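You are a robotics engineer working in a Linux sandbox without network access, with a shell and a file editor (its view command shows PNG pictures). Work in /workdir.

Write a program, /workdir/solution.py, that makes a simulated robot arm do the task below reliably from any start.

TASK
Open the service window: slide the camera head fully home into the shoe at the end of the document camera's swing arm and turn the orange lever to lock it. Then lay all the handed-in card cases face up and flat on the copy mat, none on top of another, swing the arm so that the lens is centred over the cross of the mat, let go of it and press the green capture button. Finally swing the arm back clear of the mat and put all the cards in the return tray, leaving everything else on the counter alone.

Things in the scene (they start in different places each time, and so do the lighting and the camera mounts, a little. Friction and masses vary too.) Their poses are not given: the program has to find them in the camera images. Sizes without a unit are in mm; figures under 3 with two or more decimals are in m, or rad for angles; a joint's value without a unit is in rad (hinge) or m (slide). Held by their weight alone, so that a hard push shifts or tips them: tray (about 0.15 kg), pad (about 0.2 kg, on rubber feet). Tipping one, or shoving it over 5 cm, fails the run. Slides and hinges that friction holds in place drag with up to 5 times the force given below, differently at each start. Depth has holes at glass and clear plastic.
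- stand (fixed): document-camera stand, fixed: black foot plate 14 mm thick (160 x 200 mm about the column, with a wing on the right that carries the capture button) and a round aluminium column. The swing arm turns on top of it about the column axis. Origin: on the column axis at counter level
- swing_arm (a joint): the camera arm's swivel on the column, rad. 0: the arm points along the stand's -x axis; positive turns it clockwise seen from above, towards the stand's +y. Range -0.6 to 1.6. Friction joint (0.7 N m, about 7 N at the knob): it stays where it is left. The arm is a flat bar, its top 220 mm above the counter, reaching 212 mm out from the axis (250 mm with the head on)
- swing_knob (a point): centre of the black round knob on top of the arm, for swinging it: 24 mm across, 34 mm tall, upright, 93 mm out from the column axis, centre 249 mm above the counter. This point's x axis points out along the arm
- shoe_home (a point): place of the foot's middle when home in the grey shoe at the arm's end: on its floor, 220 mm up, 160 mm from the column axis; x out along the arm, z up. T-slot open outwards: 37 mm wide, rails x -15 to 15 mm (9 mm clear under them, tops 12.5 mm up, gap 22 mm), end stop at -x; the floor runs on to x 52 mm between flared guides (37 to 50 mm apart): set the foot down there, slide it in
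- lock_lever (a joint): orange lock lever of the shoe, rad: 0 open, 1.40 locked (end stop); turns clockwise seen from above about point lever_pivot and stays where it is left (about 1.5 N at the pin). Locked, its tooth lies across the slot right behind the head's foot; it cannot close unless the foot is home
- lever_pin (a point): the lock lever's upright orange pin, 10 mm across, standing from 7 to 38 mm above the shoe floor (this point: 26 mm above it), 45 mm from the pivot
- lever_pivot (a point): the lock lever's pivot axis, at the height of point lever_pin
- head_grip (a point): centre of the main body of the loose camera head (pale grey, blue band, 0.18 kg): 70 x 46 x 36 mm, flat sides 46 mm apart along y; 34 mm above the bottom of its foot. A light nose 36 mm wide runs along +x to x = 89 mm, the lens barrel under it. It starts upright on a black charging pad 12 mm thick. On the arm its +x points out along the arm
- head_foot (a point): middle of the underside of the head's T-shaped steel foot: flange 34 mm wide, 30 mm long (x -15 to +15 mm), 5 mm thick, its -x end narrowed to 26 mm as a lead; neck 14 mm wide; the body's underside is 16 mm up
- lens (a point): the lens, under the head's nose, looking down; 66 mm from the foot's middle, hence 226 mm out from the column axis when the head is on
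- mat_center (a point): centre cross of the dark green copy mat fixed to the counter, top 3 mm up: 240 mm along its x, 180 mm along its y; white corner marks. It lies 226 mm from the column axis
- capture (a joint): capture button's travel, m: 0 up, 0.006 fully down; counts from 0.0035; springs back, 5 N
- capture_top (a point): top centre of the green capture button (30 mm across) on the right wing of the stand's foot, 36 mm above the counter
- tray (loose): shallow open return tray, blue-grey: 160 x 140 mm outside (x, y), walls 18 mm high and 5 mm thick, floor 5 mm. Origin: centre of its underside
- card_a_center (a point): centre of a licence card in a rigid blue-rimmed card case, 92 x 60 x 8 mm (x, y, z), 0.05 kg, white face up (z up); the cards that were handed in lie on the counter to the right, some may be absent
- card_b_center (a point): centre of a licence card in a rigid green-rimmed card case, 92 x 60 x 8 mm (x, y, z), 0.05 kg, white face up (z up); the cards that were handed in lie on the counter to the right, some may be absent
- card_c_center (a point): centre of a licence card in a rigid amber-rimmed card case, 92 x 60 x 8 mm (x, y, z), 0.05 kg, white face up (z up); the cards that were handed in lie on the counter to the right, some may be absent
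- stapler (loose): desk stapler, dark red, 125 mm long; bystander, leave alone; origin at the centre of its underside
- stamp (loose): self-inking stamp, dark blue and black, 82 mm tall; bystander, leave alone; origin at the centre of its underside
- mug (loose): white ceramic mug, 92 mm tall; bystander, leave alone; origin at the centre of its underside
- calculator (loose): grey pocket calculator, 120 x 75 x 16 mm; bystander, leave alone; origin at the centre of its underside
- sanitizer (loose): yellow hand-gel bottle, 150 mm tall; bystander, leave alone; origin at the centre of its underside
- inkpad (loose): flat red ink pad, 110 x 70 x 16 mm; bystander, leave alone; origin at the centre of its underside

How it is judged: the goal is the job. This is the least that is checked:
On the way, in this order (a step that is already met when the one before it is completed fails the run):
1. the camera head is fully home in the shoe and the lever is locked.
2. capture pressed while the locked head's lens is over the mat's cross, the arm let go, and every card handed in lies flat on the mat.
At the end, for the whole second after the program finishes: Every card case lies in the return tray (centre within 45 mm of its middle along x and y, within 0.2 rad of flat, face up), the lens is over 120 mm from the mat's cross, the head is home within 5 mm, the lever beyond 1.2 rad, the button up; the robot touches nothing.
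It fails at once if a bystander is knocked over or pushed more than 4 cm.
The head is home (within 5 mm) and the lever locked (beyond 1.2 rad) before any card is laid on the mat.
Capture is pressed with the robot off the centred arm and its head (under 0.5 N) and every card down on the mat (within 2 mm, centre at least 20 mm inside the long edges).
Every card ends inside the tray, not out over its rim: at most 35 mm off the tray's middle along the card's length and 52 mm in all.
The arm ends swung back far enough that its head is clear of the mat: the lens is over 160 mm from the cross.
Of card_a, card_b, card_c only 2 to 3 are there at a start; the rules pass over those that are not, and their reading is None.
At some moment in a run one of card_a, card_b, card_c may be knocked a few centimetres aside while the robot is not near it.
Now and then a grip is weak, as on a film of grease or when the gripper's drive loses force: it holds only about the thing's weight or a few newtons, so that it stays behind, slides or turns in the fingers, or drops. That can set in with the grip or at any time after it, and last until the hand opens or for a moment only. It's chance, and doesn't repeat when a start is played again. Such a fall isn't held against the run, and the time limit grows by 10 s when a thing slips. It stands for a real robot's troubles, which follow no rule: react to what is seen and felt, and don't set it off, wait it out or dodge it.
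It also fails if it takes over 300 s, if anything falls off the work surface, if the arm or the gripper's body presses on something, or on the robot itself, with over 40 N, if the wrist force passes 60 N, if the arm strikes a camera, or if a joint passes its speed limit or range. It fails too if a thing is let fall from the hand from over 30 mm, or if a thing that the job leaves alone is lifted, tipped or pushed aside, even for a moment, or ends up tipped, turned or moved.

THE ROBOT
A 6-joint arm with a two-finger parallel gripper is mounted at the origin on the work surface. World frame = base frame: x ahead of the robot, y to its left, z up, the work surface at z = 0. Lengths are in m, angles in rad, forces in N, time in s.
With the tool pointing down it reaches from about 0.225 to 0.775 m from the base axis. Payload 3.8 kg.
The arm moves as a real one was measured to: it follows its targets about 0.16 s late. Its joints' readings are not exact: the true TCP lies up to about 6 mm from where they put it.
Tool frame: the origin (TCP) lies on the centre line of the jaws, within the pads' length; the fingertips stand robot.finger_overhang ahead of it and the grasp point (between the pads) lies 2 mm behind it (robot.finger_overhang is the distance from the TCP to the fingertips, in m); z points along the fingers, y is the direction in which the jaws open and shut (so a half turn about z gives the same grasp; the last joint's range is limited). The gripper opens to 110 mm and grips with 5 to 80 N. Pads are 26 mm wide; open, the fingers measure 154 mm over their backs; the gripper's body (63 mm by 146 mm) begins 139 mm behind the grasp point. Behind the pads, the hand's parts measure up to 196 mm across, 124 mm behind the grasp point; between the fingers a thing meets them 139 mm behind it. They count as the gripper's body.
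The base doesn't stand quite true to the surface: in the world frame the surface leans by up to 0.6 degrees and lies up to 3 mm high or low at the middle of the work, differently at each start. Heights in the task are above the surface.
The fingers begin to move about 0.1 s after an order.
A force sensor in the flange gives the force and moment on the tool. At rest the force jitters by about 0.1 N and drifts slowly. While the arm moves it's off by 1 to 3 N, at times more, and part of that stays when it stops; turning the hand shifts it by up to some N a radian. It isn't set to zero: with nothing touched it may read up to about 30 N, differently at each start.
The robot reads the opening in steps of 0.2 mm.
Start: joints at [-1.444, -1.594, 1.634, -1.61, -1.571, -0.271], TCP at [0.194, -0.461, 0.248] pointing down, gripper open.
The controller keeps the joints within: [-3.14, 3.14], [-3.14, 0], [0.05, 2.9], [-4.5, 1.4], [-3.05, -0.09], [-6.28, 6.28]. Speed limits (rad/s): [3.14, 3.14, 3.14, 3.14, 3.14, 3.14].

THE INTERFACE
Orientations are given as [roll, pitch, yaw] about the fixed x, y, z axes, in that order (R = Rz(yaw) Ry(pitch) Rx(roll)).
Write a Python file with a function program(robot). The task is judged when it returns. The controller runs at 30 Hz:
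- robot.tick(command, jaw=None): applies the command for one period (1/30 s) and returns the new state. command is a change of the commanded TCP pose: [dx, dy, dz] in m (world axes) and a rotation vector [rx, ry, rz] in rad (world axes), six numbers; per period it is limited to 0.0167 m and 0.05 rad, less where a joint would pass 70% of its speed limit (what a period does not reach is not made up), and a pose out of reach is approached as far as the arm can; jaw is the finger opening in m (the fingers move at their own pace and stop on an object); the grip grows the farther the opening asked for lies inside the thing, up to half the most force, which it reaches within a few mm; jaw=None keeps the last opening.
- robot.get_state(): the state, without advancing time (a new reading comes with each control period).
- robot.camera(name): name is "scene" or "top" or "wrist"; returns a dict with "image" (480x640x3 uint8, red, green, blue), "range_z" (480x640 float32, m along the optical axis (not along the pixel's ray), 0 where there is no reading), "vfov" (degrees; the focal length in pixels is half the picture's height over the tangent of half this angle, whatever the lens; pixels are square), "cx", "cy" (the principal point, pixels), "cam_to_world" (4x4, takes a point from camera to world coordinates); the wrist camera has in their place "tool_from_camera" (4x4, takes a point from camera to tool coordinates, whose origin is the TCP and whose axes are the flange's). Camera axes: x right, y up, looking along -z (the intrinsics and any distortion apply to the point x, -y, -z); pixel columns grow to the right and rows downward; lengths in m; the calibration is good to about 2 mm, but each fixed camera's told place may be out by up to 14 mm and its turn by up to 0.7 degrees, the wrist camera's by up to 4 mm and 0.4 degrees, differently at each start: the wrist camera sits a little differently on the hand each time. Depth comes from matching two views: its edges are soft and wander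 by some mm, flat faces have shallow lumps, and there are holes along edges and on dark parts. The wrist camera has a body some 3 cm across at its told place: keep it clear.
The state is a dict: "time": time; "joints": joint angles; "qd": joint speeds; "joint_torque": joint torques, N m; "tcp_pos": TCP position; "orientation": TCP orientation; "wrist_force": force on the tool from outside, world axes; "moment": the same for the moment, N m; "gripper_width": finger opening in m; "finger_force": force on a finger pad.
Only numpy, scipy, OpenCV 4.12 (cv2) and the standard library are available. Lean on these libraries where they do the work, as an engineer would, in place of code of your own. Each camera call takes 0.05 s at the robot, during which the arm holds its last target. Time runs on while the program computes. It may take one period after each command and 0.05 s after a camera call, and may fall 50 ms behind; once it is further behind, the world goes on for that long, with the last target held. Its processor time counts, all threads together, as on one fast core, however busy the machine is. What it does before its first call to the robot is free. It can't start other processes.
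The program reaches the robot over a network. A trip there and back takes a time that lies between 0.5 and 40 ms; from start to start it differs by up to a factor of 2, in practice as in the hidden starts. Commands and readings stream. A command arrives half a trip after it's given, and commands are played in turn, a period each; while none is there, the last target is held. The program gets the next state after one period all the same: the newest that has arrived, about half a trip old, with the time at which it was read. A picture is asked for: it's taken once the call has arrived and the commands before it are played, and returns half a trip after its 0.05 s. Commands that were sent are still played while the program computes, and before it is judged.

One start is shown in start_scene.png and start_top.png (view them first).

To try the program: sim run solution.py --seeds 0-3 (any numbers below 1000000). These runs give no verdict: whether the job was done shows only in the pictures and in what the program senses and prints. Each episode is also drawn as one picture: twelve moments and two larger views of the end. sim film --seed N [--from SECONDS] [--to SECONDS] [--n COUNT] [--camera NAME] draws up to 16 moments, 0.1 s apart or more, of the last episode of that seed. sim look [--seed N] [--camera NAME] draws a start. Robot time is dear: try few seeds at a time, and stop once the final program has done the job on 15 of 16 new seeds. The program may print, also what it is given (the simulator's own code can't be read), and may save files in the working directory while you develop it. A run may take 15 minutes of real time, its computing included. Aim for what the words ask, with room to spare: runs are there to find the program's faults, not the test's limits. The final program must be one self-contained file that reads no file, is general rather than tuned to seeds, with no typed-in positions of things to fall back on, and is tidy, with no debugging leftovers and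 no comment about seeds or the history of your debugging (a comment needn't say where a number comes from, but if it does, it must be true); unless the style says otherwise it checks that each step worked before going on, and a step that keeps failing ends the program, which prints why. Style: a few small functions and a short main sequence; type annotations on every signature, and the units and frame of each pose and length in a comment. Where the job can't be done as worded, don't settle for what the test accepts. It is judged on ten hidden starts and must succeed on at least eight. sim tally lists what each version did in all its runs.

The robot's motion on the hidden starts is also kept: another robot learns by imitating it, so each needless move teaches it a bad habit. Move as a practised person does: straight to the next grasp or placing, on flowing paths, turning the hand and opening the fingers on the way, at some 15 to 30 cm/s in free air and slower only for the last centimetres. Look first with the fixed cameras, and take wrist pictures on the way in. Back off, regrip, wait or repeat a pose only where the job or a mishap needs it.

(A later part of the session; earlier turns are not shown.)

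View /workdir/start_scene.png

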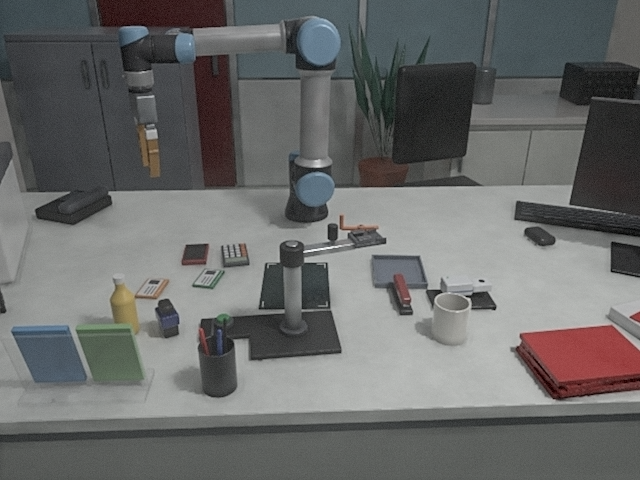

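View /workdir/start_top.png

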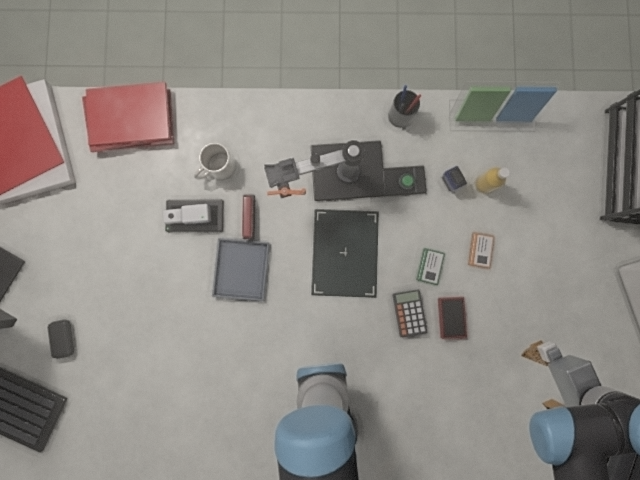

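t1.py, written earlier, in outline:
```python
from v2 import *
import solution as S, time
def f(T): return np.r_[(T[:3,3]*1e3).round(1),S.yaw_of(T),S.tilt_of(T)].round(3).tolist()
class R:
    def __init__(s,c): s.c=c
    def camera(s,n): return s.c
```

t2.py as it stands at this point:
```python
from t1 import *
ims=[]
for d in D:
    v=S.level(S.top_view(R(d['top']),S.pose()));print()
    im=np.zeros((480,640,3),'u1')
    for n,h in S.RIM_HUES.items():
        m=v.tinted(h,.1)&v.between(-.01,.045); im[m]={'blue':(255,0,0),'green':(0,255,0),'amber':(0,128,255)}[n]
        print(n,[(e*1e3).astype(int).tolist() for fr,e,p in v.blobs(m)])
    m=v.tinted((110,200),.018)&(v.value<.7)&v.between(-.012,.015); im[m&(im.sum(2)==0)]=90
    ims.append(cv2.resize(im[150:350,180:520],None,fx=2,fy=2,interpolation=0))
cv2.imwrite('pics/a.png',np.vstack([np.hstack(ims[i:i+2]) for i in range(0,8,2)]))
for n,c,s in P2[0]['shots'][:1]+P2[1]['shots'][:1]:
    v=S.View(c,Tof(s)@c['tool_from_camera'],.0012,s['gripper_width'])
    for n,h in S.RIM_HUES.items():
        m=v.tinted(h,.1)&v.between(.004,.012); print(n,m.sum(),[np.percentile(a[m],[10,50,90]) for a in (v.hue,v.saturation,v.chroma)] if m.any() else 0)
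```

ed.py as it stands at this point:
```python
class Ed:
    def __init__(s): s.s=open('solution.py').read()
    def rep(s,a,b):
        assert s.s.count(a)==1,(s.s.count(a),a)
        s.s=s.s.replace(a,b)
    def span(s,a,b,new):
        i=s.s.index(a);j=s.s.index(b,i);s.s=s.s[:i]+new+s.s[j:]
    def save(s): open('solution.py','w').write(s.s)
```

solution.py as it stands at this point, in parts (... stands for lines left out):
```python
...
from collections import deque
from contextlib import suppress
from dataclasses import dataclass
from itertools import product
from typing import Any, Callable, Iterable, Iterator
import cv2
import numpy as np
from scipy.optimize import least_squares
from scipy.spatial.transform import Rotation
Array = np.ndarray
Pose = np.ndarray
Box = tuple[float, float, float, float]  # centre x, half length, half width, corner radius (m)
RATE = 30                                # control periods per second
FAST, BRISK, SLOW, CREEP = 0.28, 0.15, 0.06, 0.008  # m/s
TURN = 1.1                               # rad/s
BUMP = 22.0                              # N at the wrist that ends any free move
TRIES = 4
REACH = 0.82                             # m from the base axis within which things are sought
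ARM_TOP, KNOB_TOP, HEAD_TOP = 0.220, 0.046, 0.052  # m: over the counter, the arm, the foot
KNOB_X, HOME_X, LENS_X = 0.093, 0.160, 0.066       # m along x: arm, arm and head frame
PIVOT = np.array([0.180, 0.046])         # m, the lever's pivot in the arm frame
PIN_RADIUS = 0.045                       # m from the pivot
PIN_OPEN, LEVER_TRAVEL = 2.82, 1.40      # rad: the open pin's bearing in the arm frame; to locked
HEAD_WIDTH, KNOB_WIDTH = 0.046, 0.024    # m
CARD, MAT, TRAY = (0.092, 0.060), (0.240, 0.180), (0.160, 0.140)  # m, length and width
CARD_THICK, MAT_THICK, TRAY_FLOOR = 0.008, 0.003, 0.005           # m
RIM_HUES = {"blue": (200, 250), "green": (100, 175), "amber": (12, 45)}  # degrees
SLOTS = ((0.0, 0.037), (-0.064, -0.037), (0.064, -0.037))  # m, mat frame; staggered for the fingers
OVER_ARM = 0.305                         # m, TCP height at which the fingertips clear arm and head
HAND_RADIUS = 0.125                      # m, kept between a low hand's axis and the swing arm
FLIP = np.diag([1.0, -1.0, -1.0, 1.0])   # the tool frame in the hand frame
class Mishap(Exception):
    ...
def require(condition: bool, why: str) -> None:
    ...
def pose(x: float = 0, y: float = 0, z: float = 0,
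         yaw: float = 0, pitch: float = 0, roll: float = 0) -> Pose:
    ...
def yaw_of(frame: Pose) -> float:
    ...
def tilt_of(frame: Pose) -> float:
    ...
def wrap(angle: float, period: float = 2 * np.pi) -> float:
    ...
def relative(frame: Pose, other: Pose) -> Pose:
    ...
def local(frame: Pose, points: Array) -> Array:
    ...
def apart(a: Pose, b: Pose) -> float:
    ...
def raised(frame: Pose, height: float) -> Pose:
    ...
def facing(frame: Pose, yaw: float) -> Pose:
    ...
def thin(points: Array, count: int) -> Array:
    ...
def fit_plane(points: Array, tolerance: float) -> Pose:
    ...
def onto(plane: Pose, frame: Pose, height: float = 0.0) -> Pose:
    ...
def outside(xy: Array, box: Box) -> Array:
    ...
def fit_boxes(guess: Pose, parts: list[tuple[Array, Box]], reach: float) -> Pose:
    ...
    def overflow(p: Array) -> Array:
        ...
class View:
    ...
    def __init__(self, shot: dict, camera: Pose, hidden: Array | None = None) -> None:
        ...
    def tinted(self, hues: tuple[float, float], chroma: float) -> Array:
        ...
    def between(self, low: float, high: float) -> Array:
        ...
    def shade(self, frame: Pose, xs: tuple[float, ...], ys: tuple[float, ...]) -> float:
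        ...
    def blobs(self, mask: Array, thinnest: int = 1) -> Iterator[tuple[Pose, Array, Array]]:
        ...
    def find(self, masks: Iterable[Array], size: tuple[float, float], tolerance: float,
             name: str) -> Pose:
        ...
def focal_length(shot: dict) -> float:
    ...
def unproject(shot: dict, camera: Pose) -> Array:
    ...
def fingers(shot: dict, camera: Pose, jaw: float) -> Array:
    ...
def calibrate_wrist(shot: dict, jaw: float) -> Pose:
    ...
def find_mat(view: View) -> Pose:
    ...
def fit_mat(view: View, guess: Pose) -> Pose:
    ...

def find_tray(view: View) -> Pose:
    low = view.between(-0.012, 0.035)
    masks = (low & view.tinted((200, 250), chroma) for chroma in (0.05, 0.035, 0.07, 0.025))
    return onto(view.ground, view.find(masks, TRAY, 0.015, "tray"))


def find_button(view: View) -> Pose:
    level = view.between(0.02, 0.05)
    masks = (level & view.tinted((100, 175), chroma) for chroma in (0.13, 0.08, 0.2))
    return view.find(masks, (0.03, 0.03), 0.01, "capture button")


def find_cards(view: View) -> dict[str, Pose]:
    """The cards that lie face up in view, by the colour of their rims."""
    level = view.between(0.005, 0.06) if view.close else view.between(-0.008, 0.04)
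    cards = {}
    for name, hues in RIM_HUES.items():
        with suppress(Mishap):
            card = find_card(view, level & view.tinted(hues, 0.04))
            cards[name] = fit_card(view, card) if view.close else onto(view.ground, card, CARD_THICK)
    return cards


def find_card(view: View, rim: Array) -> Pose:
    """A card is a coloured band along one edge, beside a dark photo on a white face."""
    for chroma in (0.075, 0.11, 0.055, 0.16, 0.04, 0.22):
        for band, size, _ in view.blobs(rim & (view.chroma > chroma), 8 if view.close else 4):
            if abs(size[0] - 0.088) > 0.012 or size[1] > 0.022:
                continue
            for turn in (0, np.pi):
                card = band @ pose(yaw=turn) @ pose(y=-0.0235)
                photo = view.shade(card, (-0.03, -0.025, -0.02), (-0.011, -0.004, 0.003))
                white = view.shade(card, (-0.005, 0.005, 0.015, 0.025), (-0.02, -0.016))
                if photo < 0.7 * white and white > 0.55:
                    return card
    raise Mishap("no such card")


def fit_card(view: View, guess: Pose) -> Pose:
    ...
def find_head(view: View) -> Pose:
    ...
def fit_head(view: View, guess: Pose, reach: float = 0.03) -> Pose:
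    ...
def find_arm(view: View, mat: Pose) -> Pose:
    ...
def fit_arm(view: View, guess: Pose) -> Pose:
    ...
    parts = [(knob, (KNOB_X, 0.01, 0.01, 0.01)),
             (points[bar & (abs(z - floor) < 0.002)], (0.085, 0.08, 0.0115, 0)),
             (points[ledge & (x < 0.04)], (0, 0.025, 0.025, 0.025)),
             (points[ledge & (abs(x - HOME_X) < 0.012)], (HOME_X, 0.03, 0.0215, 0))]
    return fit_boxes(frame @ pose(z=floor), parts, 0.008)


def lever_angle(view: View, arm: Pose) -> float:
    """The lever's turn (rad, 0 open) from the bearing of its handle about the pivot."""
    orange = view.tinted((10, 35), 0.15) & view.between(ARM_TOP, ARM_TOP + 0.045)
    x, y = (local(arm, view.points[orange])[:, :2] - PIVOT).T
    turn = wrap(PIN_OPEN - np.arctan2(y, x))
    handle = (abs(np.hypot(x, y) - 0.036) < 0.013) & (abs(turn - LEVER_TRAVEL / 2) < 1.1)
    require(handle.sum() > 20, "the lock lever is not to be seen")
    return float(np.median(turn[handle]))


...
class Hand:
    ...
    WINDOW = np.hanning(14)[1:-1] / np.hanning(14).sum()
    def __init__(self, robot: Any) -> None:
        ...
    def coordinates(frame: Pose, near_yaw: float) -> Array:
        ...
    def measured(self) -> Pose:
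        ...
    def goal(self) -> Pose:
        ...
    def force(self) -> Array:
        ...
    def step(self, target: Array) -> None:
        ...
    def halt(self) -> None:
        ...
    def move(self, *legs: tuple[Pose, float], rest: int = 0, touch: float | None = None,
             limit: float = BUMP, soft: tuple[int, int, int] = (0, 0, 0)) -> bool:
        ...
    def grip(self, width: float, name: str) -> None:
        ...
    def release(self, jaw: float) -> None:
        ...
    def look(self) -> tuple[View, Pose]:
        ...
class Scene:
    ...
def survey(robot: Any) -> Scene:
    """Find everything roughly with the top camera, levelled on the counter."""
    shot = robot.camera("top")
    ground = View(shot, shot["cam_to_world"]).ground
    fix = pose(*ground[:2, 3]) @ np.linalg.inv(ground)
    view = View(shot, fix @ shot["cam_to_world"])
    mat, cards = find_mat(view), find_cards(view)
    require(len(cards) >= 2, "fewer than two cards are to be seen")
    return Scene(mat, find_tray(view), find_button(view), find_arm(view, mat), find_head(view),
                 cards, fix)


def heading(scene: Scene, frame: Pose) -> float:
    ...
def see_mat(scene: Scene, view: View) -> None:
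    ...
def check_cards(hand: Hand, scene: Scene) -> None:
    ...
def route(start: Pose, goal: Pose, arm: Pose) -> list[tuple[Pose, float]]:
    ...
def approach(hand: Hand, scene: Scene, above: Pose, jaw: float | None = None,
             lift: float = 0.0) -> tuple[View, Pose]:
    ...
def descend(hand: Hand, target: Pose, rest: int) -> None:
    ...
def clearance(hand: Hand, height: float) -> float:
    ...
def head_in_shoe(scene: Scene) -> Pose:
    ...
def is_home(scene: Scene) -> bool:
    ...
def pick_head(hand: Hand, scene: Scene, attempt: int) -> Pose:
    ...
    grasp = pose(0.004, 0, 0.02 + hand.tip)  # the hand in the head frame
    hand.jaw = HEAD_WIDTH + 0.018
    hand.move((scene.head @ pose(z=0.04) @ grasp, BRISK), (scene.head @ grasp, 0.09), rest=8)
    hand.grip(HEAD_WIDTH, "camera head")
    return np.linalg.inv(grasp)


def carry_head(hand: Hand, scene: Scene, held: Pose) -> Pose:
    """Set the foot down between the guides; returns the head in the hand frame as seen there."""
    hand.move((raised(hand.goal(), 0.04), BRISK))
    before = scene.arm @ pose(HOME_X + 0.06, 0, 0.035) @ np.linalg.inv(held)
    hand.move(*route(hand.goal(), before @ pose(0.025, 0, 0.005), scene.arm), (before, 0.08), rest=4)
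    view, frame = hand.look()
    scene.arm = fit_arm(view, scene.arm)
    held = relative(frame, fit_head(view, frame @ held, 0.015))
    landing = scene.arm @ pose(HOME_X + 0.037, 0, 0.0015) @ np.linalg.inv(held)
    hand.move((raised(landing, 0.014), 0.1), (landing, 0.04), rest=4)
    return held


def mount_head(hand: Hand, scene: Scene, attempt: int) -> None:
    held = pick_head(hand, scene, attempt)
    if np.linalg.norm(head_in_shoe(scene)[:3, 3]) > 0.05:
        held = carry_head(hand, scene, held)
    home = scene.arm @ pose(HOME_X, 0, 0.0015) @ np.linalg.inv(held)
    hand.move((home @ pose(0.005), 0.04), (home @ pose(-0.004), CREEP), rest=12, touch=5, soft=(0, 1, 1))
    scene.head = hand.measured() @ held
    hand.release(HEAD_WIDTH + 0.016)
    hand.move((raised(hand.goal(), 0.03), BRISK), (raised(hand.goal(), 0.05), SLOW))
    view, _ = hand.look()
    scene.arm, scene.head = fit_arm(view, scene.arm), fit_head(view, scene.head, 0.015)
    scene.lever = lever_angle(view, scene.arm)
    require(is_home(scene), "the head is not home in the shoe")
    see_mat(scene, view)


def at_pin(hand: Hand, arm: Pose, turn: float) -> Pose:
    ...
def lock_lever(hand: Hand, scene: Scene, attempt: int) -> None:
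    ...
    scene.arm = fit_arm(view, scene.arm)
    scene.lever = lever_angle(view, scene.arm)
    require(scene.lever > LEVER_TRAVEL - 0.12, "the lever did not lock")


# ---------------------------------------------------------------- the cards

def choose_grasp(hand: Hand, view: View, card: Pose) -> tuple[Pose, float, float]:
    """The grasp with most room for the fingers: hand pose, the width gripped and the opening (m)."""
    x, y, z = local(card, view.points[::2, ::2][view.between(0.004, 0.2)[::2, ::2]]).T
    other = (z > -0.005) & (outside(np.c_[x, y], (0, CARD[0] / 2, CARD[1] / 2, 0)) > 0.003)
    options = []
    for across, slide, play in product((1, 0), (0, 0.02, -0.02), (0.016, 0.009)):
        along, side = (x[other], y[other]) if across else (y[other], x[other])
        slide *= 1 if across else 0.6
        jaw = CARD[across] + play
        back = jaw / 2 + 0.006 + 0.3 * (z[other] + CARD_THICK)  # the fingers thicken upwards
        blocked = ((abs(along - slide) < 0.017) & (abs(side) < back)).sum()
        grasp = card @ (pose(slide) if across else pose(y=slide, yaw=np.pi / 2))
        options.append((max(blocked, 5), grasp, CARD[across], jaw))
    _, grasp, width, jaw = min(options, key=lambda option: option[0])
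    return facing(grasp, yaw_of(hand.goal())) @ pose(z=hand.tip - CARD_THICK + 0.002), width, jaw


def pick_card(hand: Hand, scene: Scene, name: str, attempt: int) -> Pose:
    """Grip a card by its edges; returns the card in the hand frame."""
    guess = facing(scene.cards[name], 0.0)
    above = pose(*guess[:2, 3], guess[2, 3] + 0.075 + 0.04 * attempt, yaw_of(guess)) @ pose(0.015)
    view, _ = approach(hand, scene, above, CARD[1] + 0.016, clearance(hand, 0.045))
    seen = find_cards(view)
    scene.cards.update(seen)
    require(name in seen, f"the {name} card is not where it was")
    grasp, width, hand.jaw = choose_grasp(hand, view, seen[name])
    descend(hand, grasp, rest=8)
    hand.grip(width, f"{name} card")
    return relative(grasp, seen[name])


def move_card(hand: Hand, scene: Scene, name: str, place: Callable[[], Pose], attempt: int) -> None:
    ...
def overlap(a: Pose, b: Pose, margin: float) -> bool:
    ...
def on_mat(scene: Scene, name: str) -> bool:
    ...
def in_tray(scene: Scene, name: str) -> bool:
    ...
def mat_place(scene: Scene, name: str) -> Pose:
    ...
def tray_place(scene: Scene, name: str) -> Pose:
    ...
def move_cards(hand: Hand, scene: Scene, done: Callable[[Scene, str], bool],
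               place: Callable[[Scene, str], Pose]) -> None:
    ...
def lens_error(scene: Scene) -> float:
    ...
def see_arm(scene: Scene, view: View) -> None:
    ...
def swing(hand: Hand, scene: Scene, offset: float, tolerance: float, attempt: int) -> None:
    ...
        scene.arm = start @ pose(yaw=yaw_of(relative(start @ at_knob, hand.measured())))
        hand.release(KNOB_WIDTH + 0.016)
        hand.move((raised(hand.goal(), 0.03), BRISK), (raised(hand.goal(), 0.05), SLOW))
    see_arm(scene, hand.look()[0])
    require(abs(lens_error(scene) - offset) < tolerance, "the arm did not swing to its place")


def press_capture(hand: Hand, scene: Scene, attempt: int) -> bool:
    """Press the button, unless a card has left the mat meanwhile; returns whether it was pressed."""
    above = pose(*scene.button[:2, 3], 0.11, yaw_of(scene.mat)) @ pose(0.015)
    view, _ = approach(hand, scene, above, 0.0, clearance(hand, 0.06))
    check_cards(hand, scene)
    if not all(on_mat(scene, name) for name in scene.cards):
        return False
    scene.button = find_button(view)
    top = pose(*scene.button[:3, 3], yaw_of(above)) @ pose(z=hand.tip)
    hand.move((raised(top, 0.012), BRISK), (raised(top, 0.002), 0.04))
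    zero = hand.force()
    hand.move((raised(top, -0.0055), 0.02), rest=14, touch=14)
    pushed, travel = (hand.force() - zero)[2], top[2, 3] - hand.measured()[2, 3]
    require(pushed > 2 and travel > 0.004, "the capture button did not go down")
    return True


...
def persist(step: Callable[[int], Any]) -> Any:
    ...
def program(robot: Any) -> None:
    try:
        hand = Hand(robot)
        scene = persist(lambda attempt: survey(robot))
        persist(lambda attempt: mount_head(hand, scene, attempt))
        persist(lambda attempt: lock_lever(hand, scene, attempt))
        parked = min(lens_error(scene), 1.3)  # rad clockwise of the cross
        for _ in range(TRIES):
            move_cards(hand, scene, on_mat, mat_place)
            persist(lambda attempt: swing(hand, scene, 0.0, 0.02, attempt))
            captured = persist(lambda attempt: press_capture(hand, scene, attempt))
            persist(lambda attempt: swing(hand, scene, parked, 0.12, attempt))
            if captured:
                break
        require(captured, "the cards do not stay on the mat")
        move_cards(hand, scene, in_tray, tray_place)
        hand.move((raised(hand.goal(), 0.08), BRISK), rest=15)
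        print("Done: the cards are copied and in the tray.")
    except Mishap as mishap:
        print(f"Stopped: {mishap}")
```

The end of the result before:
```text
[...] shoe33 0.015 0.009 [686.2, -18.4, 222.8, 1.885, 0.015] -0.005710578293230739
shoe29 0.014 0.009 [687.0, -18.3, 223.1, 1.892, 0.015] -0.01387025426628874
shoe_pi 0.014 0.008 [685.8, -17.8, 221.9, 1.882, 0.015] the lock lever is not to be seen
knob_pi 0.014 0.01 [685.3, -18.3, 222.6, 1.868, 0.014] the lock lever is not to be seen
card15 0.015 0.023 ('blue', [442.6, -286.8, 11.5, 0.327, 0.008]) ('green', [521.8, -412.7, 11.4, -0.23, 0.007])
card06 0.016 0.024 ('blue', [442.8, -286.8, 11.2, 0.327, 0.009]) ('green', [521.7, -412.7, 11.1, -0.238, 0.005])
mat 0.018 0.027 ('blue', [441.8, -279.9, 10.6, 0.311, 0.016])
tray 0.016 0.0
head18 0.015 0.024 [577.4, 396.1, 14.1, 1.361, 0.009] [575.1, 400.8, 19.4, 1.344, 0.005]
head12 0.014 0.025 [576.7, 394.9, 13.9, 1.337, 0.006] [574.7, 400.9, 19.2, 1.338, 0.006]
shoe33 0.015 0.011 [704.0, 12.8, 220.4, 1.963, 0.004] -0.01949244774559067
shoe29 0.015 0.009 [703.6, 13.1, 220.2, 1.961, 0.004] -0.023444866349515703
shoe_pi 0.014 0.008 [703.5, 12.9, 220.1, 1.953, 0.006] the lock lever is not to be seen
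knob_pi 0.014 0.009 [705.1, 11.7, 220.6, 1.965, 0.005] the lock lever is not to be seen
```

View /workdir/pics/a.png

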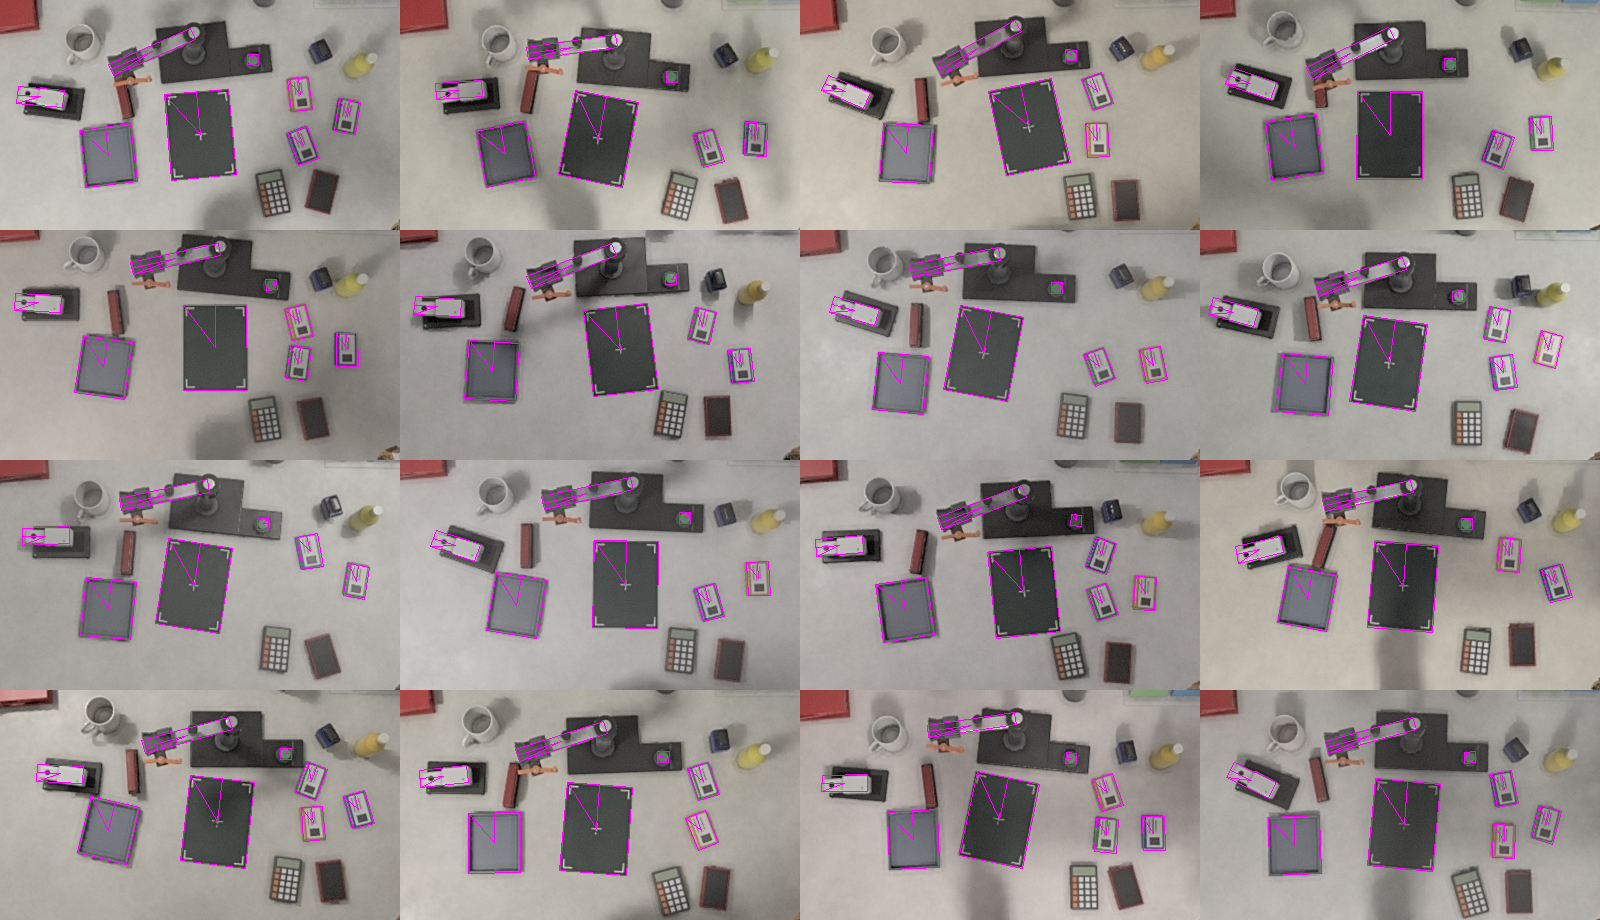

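```bash
cd /workdir; cat > t2.py <<'E'
from t1 import *
for i,d in enumerate(D):
    v=S.View(d['top'],d['top']['cam_to_world'])
    for n,h in S.RIM_HUES.items():
      rim=v.between(-.008,.04)&v.tinted(h,.04);out=[]
      for k in(3,4):
       o=[]
       for ch in (.04,.055,.075,.11,.16,.22):
        for b,size,_ in v.blobs(rim&(v.chroma>ch),k):
            if .06<size[0]<.11 and b[0,3]>.38 and -.5<b[1,3]<-.2:
                card=b@S.pose(y=-.0235)
                o.append('%d:%dx%d'%(ch*100,*(size*1e3)))
                r=(v.shade(card,(-.03,-.025,-.02),(-.011,-.004,.003)),v.shade(card,(-.005,.005,.015,.025),(-.02,-.016)))
       out.append(' '.join(o))
      if out[0] and n!='amber': print(i,n,out[0],' | ',out[1],np.round(r,2))
E
python3 t2.py
```

```text
0 blue 4:100x66 5:96x25 7:91x19 11:83x12 16:97x14  |  4:102x59 4:61x13 5:93x25 5:61x13 7:88x17 7:61x13 11:61x13 [0.86 0.79]
0 green 4:97x24 4:103x14 5:91x18 5:103x14 7:80x12 7:101x14 11:98x14 16:70x10  |  4:94x23 4:71x10 5:90x15 5:71x10 7:71x10 11:71x10 [0.81 0.83]
1 blue 4:100x64 5:99x54 7:89x25 11:83x15  |  4:98x65 5:91x36 7:89x22 11:80x13 [0.39 0.82]
1 green 4:95x23 4:99x10 5:90x18 5:98x10 7:67x12 7:98x10 11:93x10  |  4:91x20 5:87x16 [0.46 0.91]
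2 green 4:99x39 4:98x13 5:95x23 5:98x13 7:90x16 7:98x13 11:95x12  |  4:95x27 4:95x11 5:92x22 5:95x11 7:86x15 7:92x11 [0.8 0.8]
3 blue 4:103x72 5:99x67 7:94x33 11:88x18 16:78x11  |  4:101x68 5:98x64 7:92x25 11:86x16 [0.46 0.99]
3 green 4:100x38 4:101x12 5:95x22 5:100x12 7:89x19 7:99x12 11:80x11 11:95x12  |  4:94x25 4:97x11 5:92x21 5:97x11 7:86x16 7:95x11 11:85x9 [0.91 0.9 ]
4 blue 4:98x68 5:98x58 7:92x21 11:84x17  |  4:96x64 5:98x50 7:87x22 11:81x13 [0.39 0.91]
4 green 4:94x21 4:99x9 5:88x18 5:99x9 7:82x12 7:99x9 11:92x8  |  4:92x21 4:64x8 5:86x15 5:64x8 7:60x8 7:62x8 [0.82 0.82]
5 blue 4:103x71 4:104x12 5:99x67 5:104x12 7:97x24 11:91x17 16:80x11  |  4:100x68 5:96x64 7:94x24 11:86x16 [0.51 1.1 ]
5 green 4:105x55 4:96x10 5:93x22 5:95x9 7:88x17 7:86x9  |  4:97x45 4:86x8 5:92x22 5:82x8 7:86x14 [0.55 1.12]
6 green 4:97x29 4:100x11 5:92x20 5:100x11 7:86x14 7:99x11 11:81x7  |  4:94x26 4:98x9 5:88x19 5:98x9 7:82x11 7:95x8 [0.71 0.71]
7 blue 4:104x73 5:102x68 7:98x62 11:92x21 16:80x12  |  4:101x71 5:99x66 7:94x35 11:89x20 16:78x10 [0.71 1.28]
7 green 4:105x52 5:92x21 7:88x14  |  4:92x24 5:87x18 7:85x11 [0.71 1.25]
8 blue 4:100x66 5:96x38 7:92x19 11:83x14  |  4:97x63 5:92x27 7:86x19 11:78x12 [0.8  1.16]
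8 green 4:94x27 4:98x14 5:92x19 5:96x14 7:82x14 7:93x14 11:86x10  |  4:92x25 4:95x13 5:87x16 5:93x13 7:74x9 7:90x13 [1.07 1.13]
9 blue 4:101x68 5:98x60 7:94x19 11:85x14 16:86x10  |  4:97x66 5:95x27 7:89x20 11:82x12 [0.51 1.01]
9 green 4:73x14 5:73x14 7:73x11 11:61x6  |  4:65x9 5:65x9 7:63x9 [0.78 0.79]
10 green 4:98x63 4:99x14 5:94x21 5:99x14 7:88x16 7:97x14 11:80x9 11:86x12 16:61x7  |  4:96x25 4:84x14 5:90x21 5:83x14 7:86x15 7:81x14 11:77x11 [0.87 0.82]
11 blue 4:103x68 4:61x6 5:102x56 7:93x22 11:88x16  |  4:106x60 5:101x52 7:88x23 11:83x12 [0.45 1.  ]
11 green 4:97x26 4:100x13 5:91x19 5:99x13 7:85x12 7:95x13  |  4:94x25 4:97x11 5:89x19 5:97x11 7:82x11 7:69x11 [0.81 0.91]
12 blue 4:104x73 5:101x66 7:96x59 11:90x20 16:81x12  |  4:101x70 5:97x65 7:93x36 11:88x19 [0.5  0.87]
13 blue 22:93x12  |  11:97x11 [1.04 1.09]
13 green 4:100x68 4:97x11 5:94x61 5:96x10 7:89x19 7:94x9 11:78x11 11:87x9  |  4:95x65 5:89x26 7:84x19 [0.99 1.21]
14 blue 4:106x75 5:102x69 7:97x65 11:92x26 16:86x16  |  4:102x73 5:98x71 7:94x63 11:89x22 16:83x16 [0.51 1.14]
14 green 4:98x29 4:100x13 5:94x19 5:98x13 7:89x14 7:94x12  |  4:96x22 4:98x11 5:92x18 5:96x11 7:85x12 7:70x11 [0.93 0.98]
15 green 4:100x63 4:105x12 5:96x23 5:105x12 7:90x17 7:102x12 11:93x10  |  4:96x28 4:102x11 5:92x20 5:102x11 7:84x13 7:98x11 11:72x8 [0.82 0.81]
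16 blue 4:99x68 5:93x66 7:91x21 11:82x16  |  4:96x66 5:102x55 7:88x19 11:82x16 [0.48 0.91]
16 green 4:95x58 4:102x10 5:88x22 5:102x10 7:84x15 7:100x10 11:96x10 16:79x8  |  4:90x56 4:98x9 5:83x23 5:98x9 7:80x14 7:97x9 11:91x9 16:67x7 [0.87 0.9 ]
17 blue 4:100x61 5:94x23 7:92x18  |  4:97x41 5:93x21 7:88x15 [0.48 0.89]
17 green 4:94x23 4:89x11 5:89x15 5:89x11 7:87x11 11:82x10  |  4:92x21 4:82x8 5:86x13 5:82x8 7:79x8 11:73x8 [0.92 0.96]
18 blue 4:103x69 4:63x15 5:99x65 7:94x35 11:89x18  |  4:100x67 5:96x61 7:91x24 11:86x16 [0.42 1.  ]
18 green 4:98x29 4:101x14 5:91x20 5:101x14 7:86x14 7:100x14  |  4:94x25 5:87x18 7:81x13 [0.47 1.  ]
19 blue 4:106x73 5:104x68 7:104x56 11:92x21 16:85x13  |  4:105x70 5:103x65 7:102x54 11:91x18 [0.56 1.03]
19 green 4:95x59 4:96x10 5:93x22 5:96x10 7:87x16 7:92x10 11:81x8  |  4:93x25 4:92x9 5:90x21 5:89x9 7:82x14 7:86x9 [0.76 0.74]
```

```bash
cd /workdir; python3 - <<'E'
from ed import *
e=Ed()
e.rep('''    for chroma in (0.075, 0.11, 0.055, 0.16, 0.04, 0.22):
        for band, size, _ in view.blobs(rim & (view.chroma > chroma), 8 if view.close else 4):
            if abs(size[0] - 0.088) > 0.012 or size[1] > 0.022:''','''    tint = np.where(rim, view.chroma, 0)
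    for chroma in np.geomspace(0.32, 0.04, 10):
        if np.count_nonzero(tint > chroma) < 60:
            continue
        for band, size, _ in view.blobs(tint > chroma, 7 if view.close else 3):
            if abs(size[0] - 0.09) > 0.01 or size[1] > 0.024:''')
e.save()
E
OMP_NUM_THREADS=1 OPENBLAS_NUM_THREADS=1 python3 t1.py | grep -v "^shoe\|^knob\|^head"
cat > wrap.py <<'E'


# ======== development recorder
import pickle as _p, traceback as _tb, sys as _sys
_program=program
class _Rec:
    def __init__(s,r): s.r=r; s.finger_overhang=r.finger_overhang; s.log=[]; s.shots=[]
    def get_state(s): return s.r.get_state()
    def tick(s,c,j=None):
        st=s.r.tick(c,j); s.log.append((c,j,st)); return st
    def camera(s,n):
        a=s.r.get_state(); c=s.r.camera(n); s.shots.append((n,c,a,s.r.get_state())); return c
_REC=None
def _f(T): return np.r_[(T[:3,3]*1e3).round(1),yaw_of(T),tilt_of(T)].round(3).tolist()
_EV=[]
def _say(*a):
    st=_REC.r.get_state(); _EV.append(' '.join(map(str,('%6.2f'%st['time'],)+a)))
def _trace(name,show):
    fn=globals()[name]
    def w(*a,**k):
        try: r=fn(*a,**k)
        except Mishap as m:
            _say(name,'MISHAP',m); raise
        _say(name,show(r,a)); return r
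    globals()[name]=w
_trace('fit_head',lambda r,a:_f(r)); _trace('fit_arm',lambda r,a:_f(r)); _trace('fit_mat',lambda r,a:_f(r))
_trace('find_cards',lambda r,a:('wrist' if a[0].close else 'top',{k:_f(v) for k,v in r.items()}))
_trace('lever_angle',lambda r,a:round(r,3)); _trace('find_button',lambda r,a:_f(r))
_trace('carry_head',lambda r,a:_f(r)); _trace('mount_head',lambda r,a:_f(head_in_shoe(a[1])))
_trace('lock_lever',lambda r,a:round(a[1].lever,3)); _trace('swing',lambda r,a:'lens off %.1f mm'%(226*(lens_error(a[1])-a[2])))
_trace('move_card',lambda r,a:(a[2],_f(a[1].cards[a[2]]))); _trace('press_capture',lambda r,a:r)
_trace('choose_grasp',lambda r,a:(_f(relative(a[2],r[0])),r[1:]))
def program(robot):
    global _REC
    _REC=_Rec(robot)
    try: _program(_REC)
    except Exception: print(_tb.format_exc())
    key='%.4f'%[c for n,c,a,b in _REC.shots if n=='top'][0]['cam_to_world'][0,3]
    print('KEY',key,[e[:40] for e in _EV if e.split()[1] in('swing','lock_lever')],[e for e in _EV if 'MISHAP' in e or 'mount_head' in e])
    end={n:robot.camera(n) for n in('top','wrist')}
    open(f'runs/{key}.txt','w').write('\n'.join(_EV)+'\n')
    _p.dump(dict(log=_REC.log,shots=_REC.shots,end=end),open(f'runs/{key}.pkl','wb'))
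E
mkdir -p runs; cat > go.sh <<'E'
cat solution.py wrap.py > dev.py; sim run dev.py --seeds $1
E
sh go.sh 0; cat runs/*.txt
```

```text
0.101 3; 0.102 2; 0.088 2; 0.082 2; 0.079 3; 0.089 2; 0.084 2; 0.081 3; 0.088 2; 0.08 2; FAIL fewer than two cards are to be seen
0.075 3; 0.09 2; FAIL fewer than two cards are to be seen
0.072 3; 0.085 2; 0.08 3; 0.081 3; 0.087 2; 0.086 2; card15 0.015 0.024 ('green', [592.1, -294.8, 10.9, 0.297, 0.011]) ('amber', [458.1, -287.6, 10.4, 0.327, 0.011])
card06 0.015 0.033 ('amber', [457.5, -288.6, 10.6, 0.337, 0.015])
mat 0.015 0.036
tray 0.015 0.0
card15 0.015 0.029 ('blue', [442.6, -286.9, 11.5, 0.325, 0.012]) ('green', [521.8, -412.7, 11.4, -0.23, 0.006]) ('amber', [585.2, -284.9, 10.9, 0.093, 0.011])
card06 0.015 0.04 ('blue', [442.7, -286.7, 11.3, 0.325, 0.009]) ('green', [521.7, -412.9, 11.1, -0.234, 0.011])
mat 0.015 0.031 ('blue', [441.8, -279.7, 10.6, 0.311, 0.02])
tray 0.015 0.0
seed 0: ran (25.16 s, 0.07 s of it while the program computed)
  peaks (forces smoothed over 0.04 s; joint_speed as a share of its limit): {'wrist_N': 31.26, 'joint_speed': 0.36}
  printed:
    Trying again: the swing knob is not to be seen
    Trying again: the hand ran into something
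    Trying again: the hand ran into something
    Stopped: the hand ran into something
    KEY 0.4226 [' 15.62 lock_lever MISHAP the swing knob ', ' 19.59 lock_lever MISHAP the hand ran in', ' 20.12 lock_lever MISHAP the hand ran in', ' 23.69 lock_lever MISHAP the hand ran in'] [' 11.18 mount_head [-1.5, 1.2, 0.2, 0.014, 0.002]', ' 15.62 fit_arm MISHAP the swing knob is not to be seen', ' 15.62 lock_lever MISHAP the swing knob is not to be seen', ' 19.59 lock_lever MISHAP the hand ran into something', ' 20.12 lock_lever MISHAP the hand ran into something', ' 23.69 lock_lever MISHAP the hand ran into something']
seed 0 drawn, picture: /workdir/pics/film_23_0.png
1 run
  0.14 find_cards ('top', {'green': [591.8, -294.7, 8.3, 0.262, 0.001], 'amber': [457.6, -287.1, 8.4, 0.283, 0.001]})
  0.14 find_button [655.6, -184.5, 34.0, -0.084, 0.001]
  4.09 fit_head [598.3, 371.8, 17.2, 1.667, 0.022]
  7.44 fit_arm [687.1, -19.6, 222.9, 1.893, 0.015]
  7.44 fit_head [622.3, 201.4, 258.0, 1.878, 0.008]
  8.21 carry_head [-5.6, -0.7, -36.5, -0.0, 0.008]
 11.18 fit_arm [685.4, -19.1, 224.3, 1.875, 0.015]
 11.18 fit_head [636.8, 131.7, 225.6, 1.89, 0.013]
 11.18 lever_angle -0.003
 11.18 fit_mat [462.3, 0.3, 1.3, -0.081, 0.015]
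 11.18 mount_head [-1.5, 1.2, 0.2, 0.014, 0.002]
 15.62 fit_arm MISHAP the swing knob is not to be seen
 15.62 lock_lever MISHAP the swing knob is not to be seen
 19.59 lock_lever MISHAP the hand ran into something
 20.12 lock_lever MISHAP the hand ran into something
 23.69 lock_lever MISHAP the hand ran into something
```

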